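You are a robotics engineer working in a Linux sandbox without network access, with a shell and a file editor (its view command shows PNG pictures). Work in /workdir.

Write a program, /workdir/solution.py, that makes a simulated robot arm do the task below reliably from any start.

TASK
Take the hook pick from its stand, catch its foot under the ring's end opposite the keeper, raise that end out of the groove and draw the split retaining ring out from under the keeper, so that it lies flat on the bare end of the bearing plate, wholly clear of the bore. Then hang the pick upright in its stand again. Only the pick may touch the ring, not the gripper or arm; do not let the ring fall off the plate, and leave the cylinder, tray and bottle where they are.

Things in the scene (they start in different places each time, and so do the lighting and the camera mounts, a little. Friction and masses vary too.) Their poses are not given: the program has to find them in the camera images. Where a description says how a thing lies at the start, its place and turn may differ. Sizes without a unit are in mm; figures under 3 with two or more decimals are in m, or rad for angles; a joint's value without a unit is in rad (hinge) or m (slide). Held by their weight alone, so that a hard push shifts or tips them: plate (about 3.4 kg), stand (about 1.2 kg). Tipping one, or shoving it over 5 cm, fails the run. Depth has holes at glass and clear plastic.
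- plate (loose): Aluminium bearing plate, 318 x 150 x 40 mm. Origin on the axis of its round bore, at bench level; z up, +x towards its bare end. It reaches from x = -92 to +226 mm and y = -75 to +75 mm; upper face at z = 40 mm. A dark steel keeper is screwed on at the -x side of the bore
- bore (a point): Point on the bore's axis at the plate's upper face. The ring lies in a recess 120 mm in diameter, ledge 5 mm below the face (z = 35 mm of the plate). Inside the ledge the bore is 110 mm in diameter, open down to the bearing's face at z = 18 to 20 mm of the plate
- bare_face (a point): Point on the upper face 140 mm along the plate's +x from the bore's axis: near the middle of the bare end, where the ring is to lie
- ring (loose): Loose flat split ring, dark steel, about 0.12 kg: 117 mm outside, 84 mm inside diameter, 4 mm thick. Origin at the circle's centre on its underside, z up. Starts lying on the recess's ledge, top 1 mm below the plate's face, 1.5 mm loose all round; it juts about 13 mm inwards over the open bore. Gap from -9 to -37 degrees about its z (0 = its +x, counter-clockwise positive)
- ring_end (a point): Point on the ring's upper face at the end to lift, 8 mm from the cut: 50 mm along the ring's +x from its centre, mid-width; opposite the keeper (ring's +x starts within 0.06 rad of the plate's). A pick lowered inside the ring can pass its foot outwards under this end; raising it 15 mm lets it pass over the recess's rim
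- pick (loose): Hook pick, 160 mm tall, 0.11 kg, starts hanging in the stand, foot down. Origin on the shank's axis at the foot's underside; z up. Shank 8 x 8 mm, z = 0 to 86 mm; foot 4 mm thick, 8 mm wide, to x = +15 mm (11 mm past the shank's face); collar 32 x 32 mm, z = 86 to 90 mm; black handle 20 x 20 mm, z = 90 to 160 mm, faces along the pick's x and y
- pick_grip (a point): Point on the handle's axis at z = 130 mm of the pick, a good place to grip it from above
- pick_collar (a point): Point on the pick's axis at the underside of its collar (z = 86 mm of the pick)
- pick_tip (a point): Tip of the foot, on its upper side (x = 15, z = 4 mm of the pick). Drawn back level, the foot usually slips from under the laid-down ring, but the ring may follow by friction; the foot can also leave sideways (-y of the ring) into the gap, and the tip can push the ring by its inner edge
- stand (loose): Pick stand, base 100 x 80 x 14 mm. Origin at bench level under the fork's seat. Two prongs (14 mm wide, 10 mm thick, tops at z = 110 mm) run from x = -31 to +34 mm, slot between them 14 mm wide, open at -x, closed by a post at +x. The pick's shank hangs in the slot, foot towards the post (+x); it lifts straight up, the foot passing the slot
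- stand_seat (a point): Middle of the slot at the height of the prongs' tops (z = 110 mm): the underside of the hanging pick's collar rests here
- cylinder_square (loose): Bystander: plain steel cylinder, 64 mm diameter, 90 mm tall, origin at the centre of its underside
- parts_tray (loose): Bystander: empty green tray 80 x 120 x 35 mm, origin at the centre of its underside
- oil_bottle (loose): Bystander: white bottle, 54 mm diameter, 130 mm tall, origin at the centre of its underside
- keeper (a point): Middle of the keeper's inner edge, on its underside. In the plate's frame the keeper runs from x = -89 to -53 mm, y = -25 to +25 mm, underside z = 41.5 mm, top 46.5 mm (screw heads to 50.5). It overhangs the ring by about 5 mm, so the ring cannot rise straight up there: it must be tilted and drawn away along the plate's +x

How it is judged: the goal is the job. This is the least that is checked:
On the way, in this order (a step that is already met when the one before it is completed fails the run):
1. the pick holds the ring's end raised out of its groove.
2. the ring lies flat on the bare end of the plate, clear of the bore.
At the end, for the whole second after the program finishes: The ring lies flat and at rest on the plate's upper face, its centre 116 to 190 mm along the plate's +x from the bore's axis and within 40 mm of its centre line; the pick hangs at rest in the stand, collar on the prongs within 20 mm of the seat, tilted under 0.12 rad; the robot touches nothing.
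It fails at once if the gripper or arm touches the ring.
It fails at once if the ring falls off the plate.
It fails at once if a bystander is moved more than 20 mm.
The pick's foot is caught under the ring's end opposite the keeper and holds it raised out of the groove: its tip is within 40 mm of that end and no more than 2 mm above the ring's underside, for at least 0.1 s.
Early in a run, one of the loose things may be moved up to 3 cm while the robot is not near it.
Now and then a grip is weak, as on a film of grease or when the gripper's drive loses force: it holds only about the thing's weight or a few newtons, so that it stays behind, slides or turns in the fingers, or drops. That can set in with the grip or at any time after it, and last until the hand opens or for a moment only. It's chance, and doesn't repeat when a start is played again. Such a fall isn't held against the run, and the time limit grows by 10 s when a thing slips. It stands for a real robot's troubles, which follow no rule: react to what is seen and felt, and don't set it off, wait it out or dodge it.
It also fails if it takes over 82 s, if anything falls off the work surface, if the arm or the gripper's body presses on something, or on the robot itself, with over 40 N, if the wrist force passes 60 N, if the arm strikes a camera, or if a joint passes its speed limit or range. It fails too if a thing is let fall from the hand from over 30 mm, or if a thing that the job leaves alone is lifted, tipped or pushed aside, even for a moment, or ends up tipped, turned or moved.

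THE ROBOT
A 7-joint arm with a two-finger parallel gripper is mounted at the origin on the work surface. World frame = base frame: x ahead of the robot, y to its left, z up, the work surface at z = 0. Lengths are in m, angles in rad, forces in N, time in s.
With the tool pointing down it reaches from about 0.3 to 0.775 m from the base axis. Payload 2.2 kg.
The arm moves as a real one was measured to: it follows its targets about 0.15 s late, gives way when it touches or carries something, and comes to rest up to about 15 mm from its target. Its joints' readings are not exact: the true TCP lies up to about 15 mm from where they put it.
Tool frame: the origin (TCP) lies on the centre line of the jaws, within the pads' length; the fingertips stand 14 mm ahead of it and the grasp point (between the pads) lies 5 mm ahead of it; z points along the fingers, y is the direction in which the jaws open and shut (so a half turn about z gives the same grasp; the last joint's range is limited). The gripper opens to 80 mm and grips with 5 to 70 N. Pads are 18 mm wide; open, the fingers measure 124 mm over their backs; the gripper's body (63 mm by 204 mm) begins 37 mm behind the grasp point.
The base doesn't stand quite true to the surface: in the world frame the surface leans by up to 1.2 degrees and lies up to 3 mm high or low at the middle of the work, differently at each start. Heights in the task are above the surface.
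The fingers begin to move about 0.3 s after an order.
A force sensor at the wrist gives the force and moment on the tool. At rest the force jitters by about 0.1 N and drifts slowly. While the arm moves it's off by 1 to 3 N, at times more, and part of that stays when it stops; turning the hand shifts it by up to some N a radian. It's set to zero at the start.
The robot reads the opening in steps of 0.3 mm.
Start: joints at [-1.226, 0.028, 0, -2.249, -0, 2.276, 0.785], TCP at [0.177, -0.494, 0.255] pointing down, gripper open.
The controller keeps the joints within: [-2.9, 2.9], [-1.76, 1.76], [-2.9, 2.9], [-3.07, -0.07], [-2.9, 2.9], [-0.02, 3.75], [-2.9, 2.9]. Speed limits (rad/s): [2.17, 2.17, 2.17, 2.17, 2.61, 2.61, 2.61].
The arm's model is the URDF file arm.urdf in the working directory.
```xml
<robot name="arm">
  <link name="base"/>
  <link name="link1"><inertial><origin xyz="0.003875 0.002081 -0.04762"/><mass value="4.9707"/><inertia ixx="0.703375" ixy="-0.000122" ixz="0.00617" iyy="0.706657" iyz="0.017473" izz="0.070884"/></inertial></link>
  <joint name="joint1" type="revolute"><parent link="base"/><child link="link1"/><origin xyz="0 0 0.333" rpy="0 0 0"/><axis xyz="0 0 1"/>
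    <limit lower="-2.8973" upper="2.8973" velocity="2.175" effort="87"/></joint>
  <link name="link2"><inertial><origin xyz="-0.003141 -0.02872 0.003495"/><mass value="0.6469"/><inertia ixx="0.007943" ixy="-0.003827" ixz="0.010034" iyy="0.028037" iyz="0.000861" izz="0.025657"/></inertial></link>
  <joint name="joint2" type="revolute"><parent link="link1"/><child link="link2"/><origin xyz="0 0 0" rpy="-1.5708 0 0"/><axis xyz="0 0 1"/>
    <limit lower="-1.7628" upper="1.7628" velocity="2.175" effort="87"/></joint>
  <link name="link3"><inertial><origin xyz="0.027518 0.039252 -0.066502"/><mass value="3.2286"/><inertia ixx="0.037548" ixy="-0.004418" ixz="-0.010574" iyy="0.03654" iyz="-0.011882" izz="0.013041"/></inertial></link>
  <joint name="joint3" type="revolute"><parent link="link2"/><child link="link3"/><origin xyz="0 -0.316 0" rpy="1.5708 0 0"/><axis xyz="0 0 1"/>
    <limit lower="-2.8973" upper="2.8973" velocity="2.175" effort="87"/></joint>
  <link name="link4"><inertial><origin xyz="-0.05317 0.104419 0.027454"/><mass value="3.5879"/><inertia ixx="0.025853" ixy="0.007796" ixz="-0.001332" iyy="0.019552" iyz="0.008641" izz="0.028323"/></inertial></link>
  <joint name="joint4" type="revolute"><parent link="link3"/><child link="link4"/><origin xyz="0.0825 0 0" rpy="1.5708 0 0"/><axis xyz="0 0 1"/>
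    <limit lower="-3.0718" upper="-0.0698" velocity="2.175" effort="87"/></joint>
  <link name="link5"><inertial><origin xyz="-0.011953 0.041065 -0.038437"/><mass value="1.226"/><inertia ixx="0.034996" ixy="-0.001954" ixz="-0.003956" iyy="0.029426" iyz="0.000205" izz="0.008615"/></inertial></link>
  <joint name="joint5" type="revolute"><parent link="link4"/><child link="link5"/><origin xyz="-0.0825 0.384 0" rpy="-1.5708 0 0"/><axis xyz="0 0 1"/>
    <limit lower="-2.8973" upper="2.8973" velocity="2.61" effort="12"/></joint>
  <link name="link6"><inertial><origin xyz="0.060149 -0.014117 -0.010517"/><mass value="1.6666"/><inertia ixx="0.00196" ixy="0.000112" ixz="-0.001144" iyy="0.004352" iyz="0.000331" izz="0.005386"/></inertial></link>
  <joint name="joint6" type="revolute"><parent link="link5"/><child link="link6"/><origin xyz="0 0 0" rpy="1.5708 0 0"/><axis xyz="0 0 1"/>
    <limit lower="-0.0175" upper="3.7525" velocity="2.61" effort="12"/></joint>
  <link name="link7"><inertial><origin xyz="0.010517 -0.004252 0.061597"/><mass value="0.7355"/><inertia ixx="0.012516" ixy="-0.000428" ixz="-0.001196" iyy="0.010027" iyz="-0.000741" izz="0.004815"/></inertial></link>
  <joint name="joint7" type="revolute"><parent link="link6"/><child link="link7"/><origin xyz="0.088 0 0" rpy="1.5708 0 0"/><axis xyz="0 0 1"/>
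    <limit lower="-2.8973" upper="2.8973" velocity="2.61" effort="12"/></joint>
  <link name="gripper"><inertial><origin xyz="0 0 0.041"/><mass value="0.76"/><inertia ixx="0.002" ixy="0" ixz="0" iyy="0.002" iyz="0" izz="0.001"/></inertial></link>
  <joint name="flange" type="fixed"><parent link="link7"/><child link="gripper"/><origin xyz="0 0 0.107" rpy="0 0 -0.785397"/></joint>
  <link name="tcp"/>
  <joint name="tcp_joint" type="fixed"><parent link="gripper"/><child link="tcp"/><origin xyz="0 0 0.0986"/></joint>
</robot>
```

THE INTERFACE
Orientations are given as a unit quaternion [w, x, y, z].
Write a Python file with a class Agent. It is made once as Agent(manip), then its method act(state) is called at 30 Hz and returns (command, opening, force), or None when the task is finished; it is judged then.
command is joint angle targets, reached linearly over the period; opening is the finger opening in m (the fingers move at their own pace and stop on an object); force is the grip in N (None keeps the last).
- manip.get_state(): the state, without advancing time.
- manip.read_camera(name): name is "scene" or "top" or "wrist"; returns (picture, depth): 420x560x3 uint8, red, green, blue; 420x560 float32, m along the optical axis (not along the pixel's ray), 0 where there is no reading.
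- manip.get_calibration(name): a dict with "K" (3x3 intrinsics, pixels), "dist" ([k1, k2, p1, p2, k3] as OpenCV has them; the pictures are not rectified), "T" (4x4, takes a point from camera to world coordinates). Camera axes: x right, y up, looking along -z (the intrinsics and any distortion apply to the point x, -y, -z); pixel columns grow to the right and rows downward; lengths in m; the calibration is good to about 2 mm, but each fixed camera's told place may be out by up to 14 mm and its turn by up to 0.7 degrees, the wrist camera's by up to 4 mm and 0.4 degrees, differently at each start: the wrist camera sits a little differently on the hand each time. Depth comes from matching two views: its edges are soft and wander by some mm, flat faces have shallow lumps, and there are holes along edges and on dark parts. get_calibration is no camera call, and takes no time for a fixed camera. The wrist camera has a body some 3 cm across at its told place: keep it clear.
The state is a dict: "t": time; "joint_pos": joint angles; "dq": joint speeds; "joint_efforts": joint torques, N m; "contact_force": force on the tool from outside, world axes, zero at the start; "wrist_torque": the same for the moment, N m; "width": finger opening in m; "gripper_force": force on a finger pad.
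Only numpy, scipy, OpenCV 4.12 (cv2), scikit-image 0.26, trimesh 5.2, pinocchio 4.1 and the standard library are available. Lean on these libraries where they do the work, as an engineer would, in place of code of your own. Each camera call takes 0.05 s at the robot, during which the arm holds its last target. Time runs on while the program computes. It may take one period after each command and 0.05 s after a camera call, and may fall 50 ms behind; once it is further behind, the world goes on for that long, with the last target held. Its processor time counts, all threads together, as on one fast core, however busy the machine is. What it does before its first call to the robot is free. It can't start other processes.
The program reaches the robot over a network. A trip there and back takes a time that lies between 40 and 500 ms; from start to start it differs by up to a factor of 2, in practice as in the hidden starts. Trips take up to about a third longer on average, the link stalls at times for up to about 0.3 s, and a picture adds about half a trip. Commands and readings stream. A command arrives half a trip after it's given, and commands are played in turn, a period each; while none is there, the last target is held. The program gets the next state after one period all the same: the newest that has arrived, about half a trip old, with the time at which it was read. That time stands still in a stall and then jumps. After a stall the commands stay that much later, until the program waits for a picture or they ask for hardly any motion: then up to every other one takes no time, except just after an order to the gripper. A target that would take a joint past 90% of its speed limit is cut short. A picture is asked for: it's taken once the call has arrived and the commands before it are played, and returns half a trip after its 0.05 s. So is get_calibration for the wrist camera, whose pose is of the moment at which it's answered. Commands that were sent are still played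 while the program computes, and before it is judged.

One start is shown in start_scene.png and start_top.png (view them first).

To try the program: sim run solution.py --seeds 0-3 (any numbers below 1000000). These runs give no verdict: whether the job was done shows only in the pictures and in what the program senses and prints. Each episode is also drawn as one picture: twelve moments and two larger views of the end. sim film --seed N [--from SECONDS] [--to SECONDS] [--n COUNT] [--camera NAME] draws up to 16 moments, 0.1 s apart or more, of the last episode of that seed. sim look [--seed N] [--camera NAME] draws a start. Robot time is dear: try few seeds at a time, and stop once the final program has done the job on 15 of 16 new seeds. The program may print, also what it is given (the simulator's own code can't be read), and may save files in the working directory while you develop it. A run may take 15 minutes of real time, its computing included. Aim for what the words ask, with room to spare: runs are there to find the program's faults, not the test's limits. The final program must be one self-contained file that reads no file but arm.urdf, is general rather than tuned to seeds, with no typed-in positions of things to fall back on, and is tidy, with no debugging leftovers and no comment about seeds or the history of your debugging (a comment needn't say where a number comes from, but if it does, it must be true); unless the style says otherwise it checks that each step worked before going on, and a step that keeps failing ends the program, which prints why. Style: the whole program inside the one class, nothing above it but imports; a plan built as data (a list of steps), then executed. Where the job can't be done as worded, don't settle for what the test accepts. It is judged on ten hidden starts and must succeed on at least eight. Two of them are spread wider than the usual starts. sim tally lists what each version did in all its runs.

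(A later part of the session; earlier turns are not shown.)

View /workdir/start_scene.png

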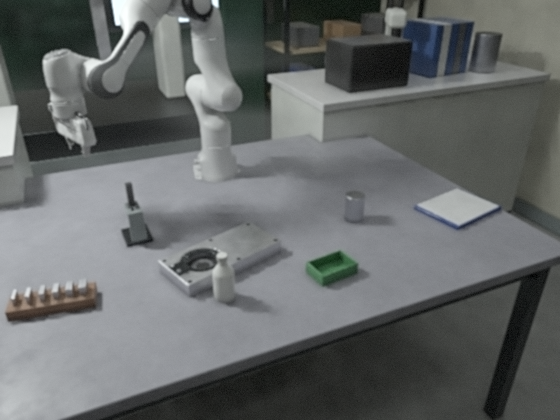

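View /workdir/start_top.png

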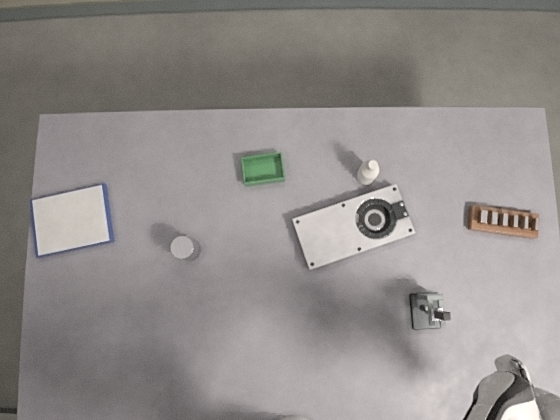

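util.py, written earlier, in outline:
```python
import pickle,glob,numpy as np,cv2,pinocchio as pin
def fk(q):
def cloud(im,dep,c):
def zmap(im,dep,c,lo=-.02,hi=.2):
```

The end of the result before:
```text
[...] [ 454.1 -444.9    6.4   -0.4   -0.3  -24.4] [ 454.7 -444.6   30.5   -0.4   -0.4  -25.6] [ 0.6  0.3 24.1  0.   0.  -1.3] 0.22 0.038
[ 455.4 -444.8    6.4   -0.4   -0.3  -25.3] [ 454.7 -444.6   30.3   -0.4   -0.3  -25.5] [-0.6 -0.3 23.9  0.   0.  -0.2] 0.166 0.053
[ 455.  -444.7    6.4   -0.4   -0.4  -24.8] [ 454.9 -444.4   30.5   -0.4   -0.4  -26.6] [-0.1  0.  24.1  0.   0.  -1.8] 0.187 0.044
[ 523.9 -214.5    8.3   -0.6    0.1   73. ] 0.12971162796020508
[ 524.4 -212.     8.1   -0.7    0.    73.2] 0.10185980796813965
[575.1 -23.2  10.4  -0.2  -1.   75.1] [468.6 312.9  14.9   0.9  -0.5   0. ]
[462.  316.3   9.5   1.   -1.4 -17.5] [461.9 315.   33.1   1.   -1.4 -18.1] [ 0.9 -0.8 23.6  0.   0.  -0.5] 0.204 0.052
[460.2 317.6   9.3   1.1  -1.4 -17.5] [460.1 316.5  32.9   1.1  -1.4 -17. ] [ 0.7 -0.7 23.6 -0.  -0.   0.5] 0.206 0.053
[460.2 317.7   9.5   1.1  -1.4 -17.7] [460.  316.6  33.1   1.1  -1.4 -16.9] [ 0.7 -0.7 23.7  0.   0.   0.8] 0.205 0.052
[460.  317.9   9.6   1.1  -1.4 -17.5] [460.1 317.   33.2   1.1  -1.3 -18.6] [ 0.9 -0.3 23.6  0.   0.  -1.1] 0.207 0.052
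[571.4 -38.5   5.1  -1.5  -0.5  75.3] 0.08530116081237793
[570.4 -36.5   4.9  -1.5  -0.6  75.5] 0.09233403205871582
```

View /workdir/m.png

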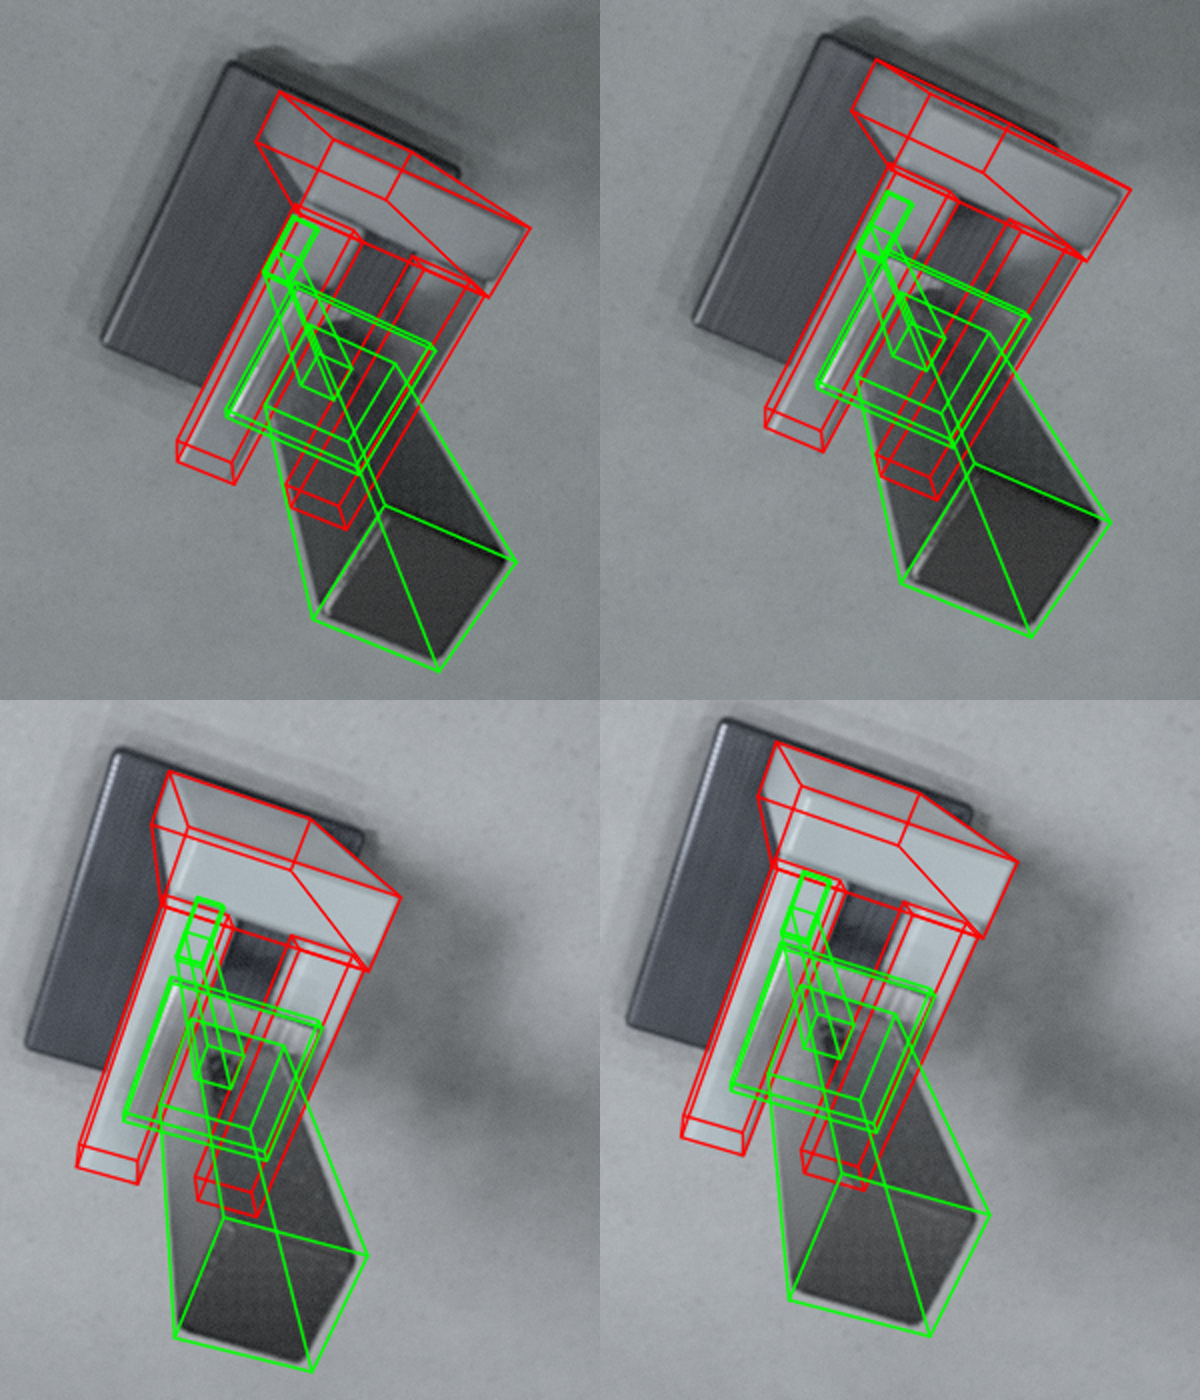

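```bash
cd /workdir; sed -i 's/(30, -22, 14), (46, 22, 110)/(30, -21, 14), (46, 21, 110)/' head.txt
cat >> see.txt <<'E'

    def find_held_pick(self, view):
        """The pose of the pick in the fingers, in the tool frame."""
        points = view.points[::2, ::2][view.valid[::2, ::2]]
        pick = view.tool @ self.work
        p = self.local(pick, points)
        points = points[(self.distance_box(self.PICK, p) < 0.008) & (self.local(view.tool, points)[:, 2] > 0.018)]
        points = self.thin(points[self.distance(self.PICK, self.local(pick, points))[0] < 0.008], 800)
        pick, support = self.fit(self.PICK, pick, points, (0, 1, 2, 4))
        pick = self.sharpen(view, self.PICK, pick, points, (0, 1, 2, 4))
        return np.linalg.inv(view.tool) @ pick
E
cat > run.txt <<'E'
    def __init__(self, manip):
        self.manip = manip
        self.model = pin.buildModelFromUrdf("arm.urdf")
        self.data = self.model.createData()
        self.tcp, self.flange = self.model.getFrameId("tcp"), self.model.getFrameId("gripper")
        self.rays, self.calibration = {}, {}
        self.state = self.q = self.aim = None
        self.trail = collections.deque(maxlen=40)
        self.lag = 9.0
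        self.trim, self.heading, self.trimming = np.zeros(7), np.zeros(7), True
        self.opening, self.holding, self.work = 0.08, False, np.eye(4)
        self.script = self.execute()

    def act(self, state):
        self.state = state
        if self.q is None:
            self.q = self.aim = np.array(state["joint_pos"])
        try:
            next(self.script)
        except StopIteration:
            return None
        return self.command(), self.opening, 60

    def say(self, *a):
        print(f"{self.state['t']:.1f}", *a)

    def s(self, T):
        return np.round(np.r_[T[:3,3]*1000,np.degrees(pin.rpy.matrixToRpy(T[:3,:3]))],1)

    def wait(self, seconds):
        for _ in range(round(seconds / self.DT)):
            yield

    @staticmethod
    def ease(seconds, dt):
        u = np.linspace(0, 1, int(np.ceil(seconds / dt)) + 1)[1:]
        return u * u * (3 - 2 * u)

    def travel(self, goal, speed=0.9):
        start, end = self.q, self.solve(goal @ np.linalg.inv(self.work), self.q)
        if end is None:
            raise self.Failed("out of reach")
        span = np.abs((end - start) * (1, 1, 1, 1, 0.8, 0.8, 0.7)).max()
        for u in self.ease(max(span / speed, 1.5 * np.sqrt(span), 0.3), self.DT):
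            self.q = start + u * (end - start)
            yield

    def move(self, goal, speed, limit=None):
        start = self.goal()
        way = self.offset(start, goal)
        span = max(np.linalg.norm(way[:3]), 0.12 * np.linalg.norm(way[3:]))
        for u in self.ease(max(span / speed, 2.5 * np.sqrt(span), 0.2), self.DT):
            q = self.solve(self.shifted(start, u * way) @ np.linalg.inv(self.work), self.q, 5)
            if q is None:
                raise self.Failed("out of reach")
            self.q = q
            yield

    def settle(self, tolerance=0.0015, patience=1.2):
        for _ in range(round(patience / self.DT)):
            yield
            error = self.offset(self.here(), self.goal())
            if np.linalg.norm(error[:3]) < tolerance and np.abs(self.state["dq"]).max() < 0.03:
                return

    def look(self, name="wrist"):
        picture, depth = self.manip.read_camera(name)
        self.state = self.manip.get_state()
        tool = self.forward(self.state["joint_pos"])
        if name not in self.calibration:
            self.calibration[name] = self.manip.get_calibration(name)
            if name == "wrist":
                self.mount = np.linalg.inv(tool) @ self.calibration[name]["T"]
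        camera = tool @ self.mount if name == "wrist" else self.calibration[name]["T"]
        view = self.view(name, picture, depth, self.calibration[name], camera)
        view.tool = tool
        return view

    def grip(self, opening):
        self.opening = opening
        widths = []
        for _ in range(75):
            yield
            widths.append(self.state["width"])
            if len(widths) > 22 and np.ptp(widths[-4:]) < 0.0004:
                break

    def execute(self):
        pose = self.pose
        down = pose(roll=np.pi)
        self.plate, self.stand, self.clutter = self.find_from_above(self.look("top"))
        self.opening = 0.05
        yield from self.travel(pose(*self.stand[:2, 3], 0.27) @ pose(-0.01, -0.015) @ down)
        yield from self.settle(0.01)
        v = self.look()
        self.stand = self.find_stand(v, self.stand)
        pick = self.find_hanging_pick(v, self.stand)
        yield from self.move(pick @ pose(z=0.19) @ down, 0.12)
        yield from self.settle(0.003)
        v = self.look()
        self.stand = self.find_stand(v, self.stand)
        pick = self.find_hanging_pick(v, self.stand)
        self.say("stand", self.s(self.stand), self.s(pick))
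        yield from self.move(pick @ pose(z=0.133) @ down, 0.07)
        yield from self.settle()
        self.trimming = False
        yield from self.grip(0.0)
        self.work = np.linalg.inv(self.here()) @ pick
        self.holding = True
        self.trimming = True
        self.say("gripped", self.s(self.work), self.state["width"], self.state["gripper_force"])
        yield from self.move(self.goal() @ pose(z=0.115), 0.08)
        yield from self.settle(0.005)
        self.work = self.find_held_pick(self.look())
        self.say("held", self.s(self.work))
        hook = pose(yaw=0.16)
        yield from self.travel(self.plate @ hook @ pose(0.0, 0, 0.12))
        yield from self.move(self.plate @ hook @ pose(0.0, 0, 0.085), 0.1)
        yield from self.settle(0.005)
        for z in (0.05, None):
            v = self.look()
            self.work = self.find_held_pick(v)
            self.plate = self.find_plate(v, self.plate)
            self.say("plate", self.s(self.plate), "held", self.s(self.work))
            if z:
                yield from self.move(self.plate @ hook @ pose(0.016, 0, z), 0.06)
                yield from self.settle(0.003)
        for name, goal, speed in (
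                ("in", hook @ pose(0.018, 0, 0.026), 0.04),
                ("under", hook @ pose(0.0375, 0, 0.026), 0.025),
                ("raise", hook @ pose(0.0375, 0, 0.049), 0.025),
                ("draw1", pose(0.04) @ hook @ pose(0.0375, 0, 0.049), 0.03),
                ("draw2", pose(0.10) @ hook @ pose(0.0375, 0, 0.047), 0.04),
                ("draw3", pose(0.15) @ hook @ pose(0.0375, 0, 0.0445, pitch=0.2), 0.04),
                ("free", pose(0.15) @ hook @ pose(0.012, 0, 0.0445, pitch=0.2), 0.03),
                ("up", pose(0.15) @ hook @ pose(0.0, 0, 0.12), 0.08)):
            yield from self.move(self.plate @ goal, speed)
            yield from self.settle()
            v = self.look()
            self.say(name, self.s(np.linalg.inv(self.plate) @ self.here()), "held", self.s(self.find_held_pick(v)))
        yield from self.travel(self.stand @ pose(z=0.14))
        yield from self.settle(0.004)
        for z in (0.118, None):
            v = self.look()
            self.work = self.find_held_pick(v)
            self.stand = self.find_stand(v, self.stand)
            self.say("stand", self.s(self.stand), "held", self.s(self.work))
            if z:
                yield from self.move(self.stand @ pose(z=z), 0.06)
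                yield from self.settle(0.001)
        yield from self.move(self.stand @ pose(z=0.024), 0.05)
        yield from self.settle()
        self.trimming = False
        self.holding = False
        yield from self.grip(0.05)
        yield from self.move(self.goal() @ pose(z=0.08), 0.1)
        yield from self.settle(0.005)
        v = self.look()
        self.stand = self.find_stand(v, self.stand)
        self.say("hung", self.s(np.linalg.inv(self.stand) @ self.find_hanging_pick(v, self.stand)))

E
python3 - <<'E'
s=open('core.txt').read()
s=s.replace('''        late = min(self.lag, len(self.trail) - 1)
''','''        if len(self.trail) > 24 and np.abs(self.state["dq"]).max() > 0.25:
            behind = np.linalg.norm(np.array(self.trail)[:-25:-1] - q, axis=1).argmin()
            self.lag += 0.1 * (behind - self.lag)
        late = min(round(self.lag), len(self.trail) - 1)
''')
open('core.txt','w').write(s)
E
cat > devtail.txt <<'E'


import pickle as _pk, os as _os, traceback as _tb, time as _time
_Base = Agent
class Agent(_Base):
    def __init__(s, m):
        s.log=[]; s.shots=[]; s.tag=f"{int(_time.time())%100000}_{_os.getpid()}"; s.saved=0
        super().__init__(m)
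    def view(s, name, picture, depth, cal, camera):
        s.shots.append(dict(name=name,im=picture,dep=depth,cal=cal,cam=camera,st=s.state,work=s.work.copy(),holding=s.holding,
            plate=getattr(s,'plate',None),stand=getattr(s,'stand',None)))
        _pk.dump(s.shots[-1],open(f'data/r_{s.tag}_s{len(s.shots)-1:02d}.pkl','wb'))
        return super().view(name,picture,depth,cal,camera)
    def act(s, st):
        if not s.log: print('tag',s.tag); s.fh=open(f'data/r_{s.tag}.log','wb')
        try: r=super().act(st)
        except Exception: _tb.print_exc(file=__import__('sys').stdout); r=None
        s.log.append(1)
        _pk.dump((st,s.q,None if r is None else r[0],s.work,s.lag,s.opening),s.fh); s.fh.flush()
        return r
E
cat head.txt run.txt core.txt <(echo) see.txt devtail.txt > dev.py; sim run dev.py --seeds 0-1
```

```text
seed 0: ran (37.32 s, 0.24 s of it while the program computed)
  peaks (forces smoothed over 0.04 s; joint_speed as a share of its limit): {'wrist_N': 5.23, 'joint_speed': 0.53}
  printed:
    tag 16024_3930
    4.0 stand [ 4.540e+02 -4.433e+02  6.500e+00 -4.000e-01 -4.000e-01 -2.370e+01] [ 4.544e+02 -4.429e+02  3.030e+01 -4.000e-01 -4.000e-01 -2.570e+01]
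    6.0 gripped [  -0.    -0.6  132.4 -179.9   -0.     0. ] 0.019488 59.999361634254456
    8.0 held [ 0.000e+00  4.000e-01  1.322e+02 -1.799e+02  1.000e-01  0.000e+00]
    10.6 plate [ 5.242e+02 -2.141e+02  8.800e+00 -6.000e-01  4.000e-01  7.280e+01] held [   0.7    0.4  132.3 -179.9    0.2    0. ]
    11.6 plate [ 5.244e+02 -2.129e+02  8.700e+00 -6.000e-01  4.000e-01  7.280e+01] held [   0.7    0.3  132.4 -179.9    0.2    0. ]
    12.8 in [17.7  2.8 25.8  0.  -0.2  9.4] held [   1.1    0.3  132.3 -179.9    0.5    0. ]
    14.0 under [36.9  5.2 26.8 -0.  -0.2  9.5] held [   1.2    0.4  132.3 -179.9    0.6    0. ]
    15.5 raise [36.1  5.3 48.8 -0.2 -0.   9.4] held [   5.3    0.4  132.5 -179.9    2.9    0. ]
    17.2 draw1 [76.4  6.3 48.8 -0.2 -0.1  9.4] held [   0.9    0.4  132.2 -179.9    0.4    0. ]
    19.4 draw2 [ 1.361e+02  5.600e+00  4.630e+01 -2.000e-01 -1.000e-01  9.400e+00] held [   0.8    0.4  132.2 -179.9    0.4    0. ]
    22.1 draw3 [188.1   5.1  46.3  -0.2  11.2   9.3] held [   4.4    0.5  132.4 -179.9    2.5    0. ]
    24.6 free [160.2   0.   45.7  -0.4  11.3   9. ] held [   0.8    0.5  132.3 -179.9    0.5    0. ]
    26.4 up [ 1.491e+02  2.000e-01  1.197e+02 -1.000e-01  1.000e-01  9.100e+00] held [   0.7    0.4  132.2 -179.9    0.3    0. ]
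    29.1 stand [ 4.538e+02 -4.442e+02  6.800e+00 -4.000e-01 -4.000e-01 -2.520e+01] held [ 1.000e-01  4.000e-01  1.322e+02 -1.799e+02  1.000e-01  0.000e+00]
    30.5 stand [ 4.541e+02 -4.439e+02  6.700e+00 -4.000e-01 -4.000e-01 -2.500e+01] held [ 1.000e-01  4.000e-01  1.322e+02 -1.799e+02  1.000e-01  0.000e+00]
    35.9 hung [-0.5 -1.7 24.   0.   0.  -0.7]
seed 1: ran (13.1 s, 0.2 s of it while the program computed)
  peaks (forces smoothed over 0.04 s; joint_speed as a share of its limit): {'wrist_N': 2.36, 'joint_speed': 0.5}
  printed:
    tag 16023_3931
    4.5 stand [ 486.4 -322.4   10.6   -1.3    0.6    3.1] [ 482.7 -322.7   34.3   -1.3    0.6    0.9]
    6.8 gripped [-1.000e-01  6.000e-01  1.318e+02  1.799e+02 -1.000e-01  3.000e-01] 0.019488 59.99598026275635
    8.8 held [  0.8  -3.2 131.7 179.9   0.2   0.3]
    Traceback (most recent call last):
      File "/workdir/dev.py", line 596, in act
        try: r=super().act(st)
               ~~~~~~~~~~~^^^^
      File "/workdir/dev.py", line 66, in act
        next(self.script)
        ~~~~^^^^^^^^^^^^^
      File "/workdir/dev.py", line 170, in execute
        self.plate = self.find_plate(v, self.plate)
                     ~~~~~~~~~~~~~~~^^^^^^^^^^^^^^^
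      File "/workdir/dev.py", line 539, in find_plate
        face = self.level(points[(over < -0.005) & (np.abs(p[:, 2] - self.FACE) < 0.018)
      File "/workdir/dev.py", line 325, in level
        raise self.Failed("too little of a flat face is in sight")
    program.Agent.Failed: too little of a flat face is in sight
seed 0 drawn, picture: /workdir/pics/film_7_0.png
seed 1 drawn, picture: /workdir/pics/film_7_1.png
2 run
```

View /workdir/pics/film_7_0.png

```bash
cd /workdir; cat > show.py <<'E'
from util import *
import sys
def loadlog(tag):
    L=[];fh=open(f'data/r_{tag}.log','rb')
    while True:
        try:L.append(pickle.load(fh))
        except Exception:return L
def shots(tag): return [pickle.load(open(x,'rb')) for x in sorted(glob.glob(f'data/r_{tag}_s*'))]
def sheet(ims,fn,n=4):
    ims=list(ims)+[np.zeros_like(ims[0])]*(-len(ims)%n);cv2.imwrite(fn,np.vstack([np.hstack(ims[i:i+n]) for i in range(0,len(ims),n)]))
if __name__=='__main__':
    tag=sys.argv[1];S=shots(tag);ims=[]
    for i,s in enumerate(S):
        if len(sys.argv)>2 and not int(sys.argv[2])<=i<=int(sys.argv[3]): continue
        im=s['im'][...,::-1].copy();cv2.putText(im,f"{i} t={s['st']['t']:.1f}",(5,20),0,.6,(0,0,255),2);ims.append(im)
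    sheet(ims,'m.png')
    L=loadlog(tag);t=np.array([l[0]['t'] for l in L])
    E=[(fk(l[0]['joint_pos'])@l[3])[:3,3]-(fk(L[max(0,i-round(l[4]))][1])@l[3])[:3,3] for i,l in enumerate(L)]
    plot(t,[('err mm',np.clip(np.array(E)*1000,-8,8)),('p',[(fk(l[0]['joint_pos']))[:3,3] for l in L]),('F',[l[0]['contact_force'] for l in L]),('M',[l[0]['wrist_torque'] for l in L]),('w',[(l[0]['width'],l[5],l[0]['gripper_force']/1000) for l in L]),('lag',[l[4] for l in L])],'g0.png',H=180)
E
python3 show.py 16023_3931; cp m.png m1.png; python3 show.py 16024_3930 2 17
```

View /workdir/m.png

View /workdir/g0.png

View /workdir/m1.png

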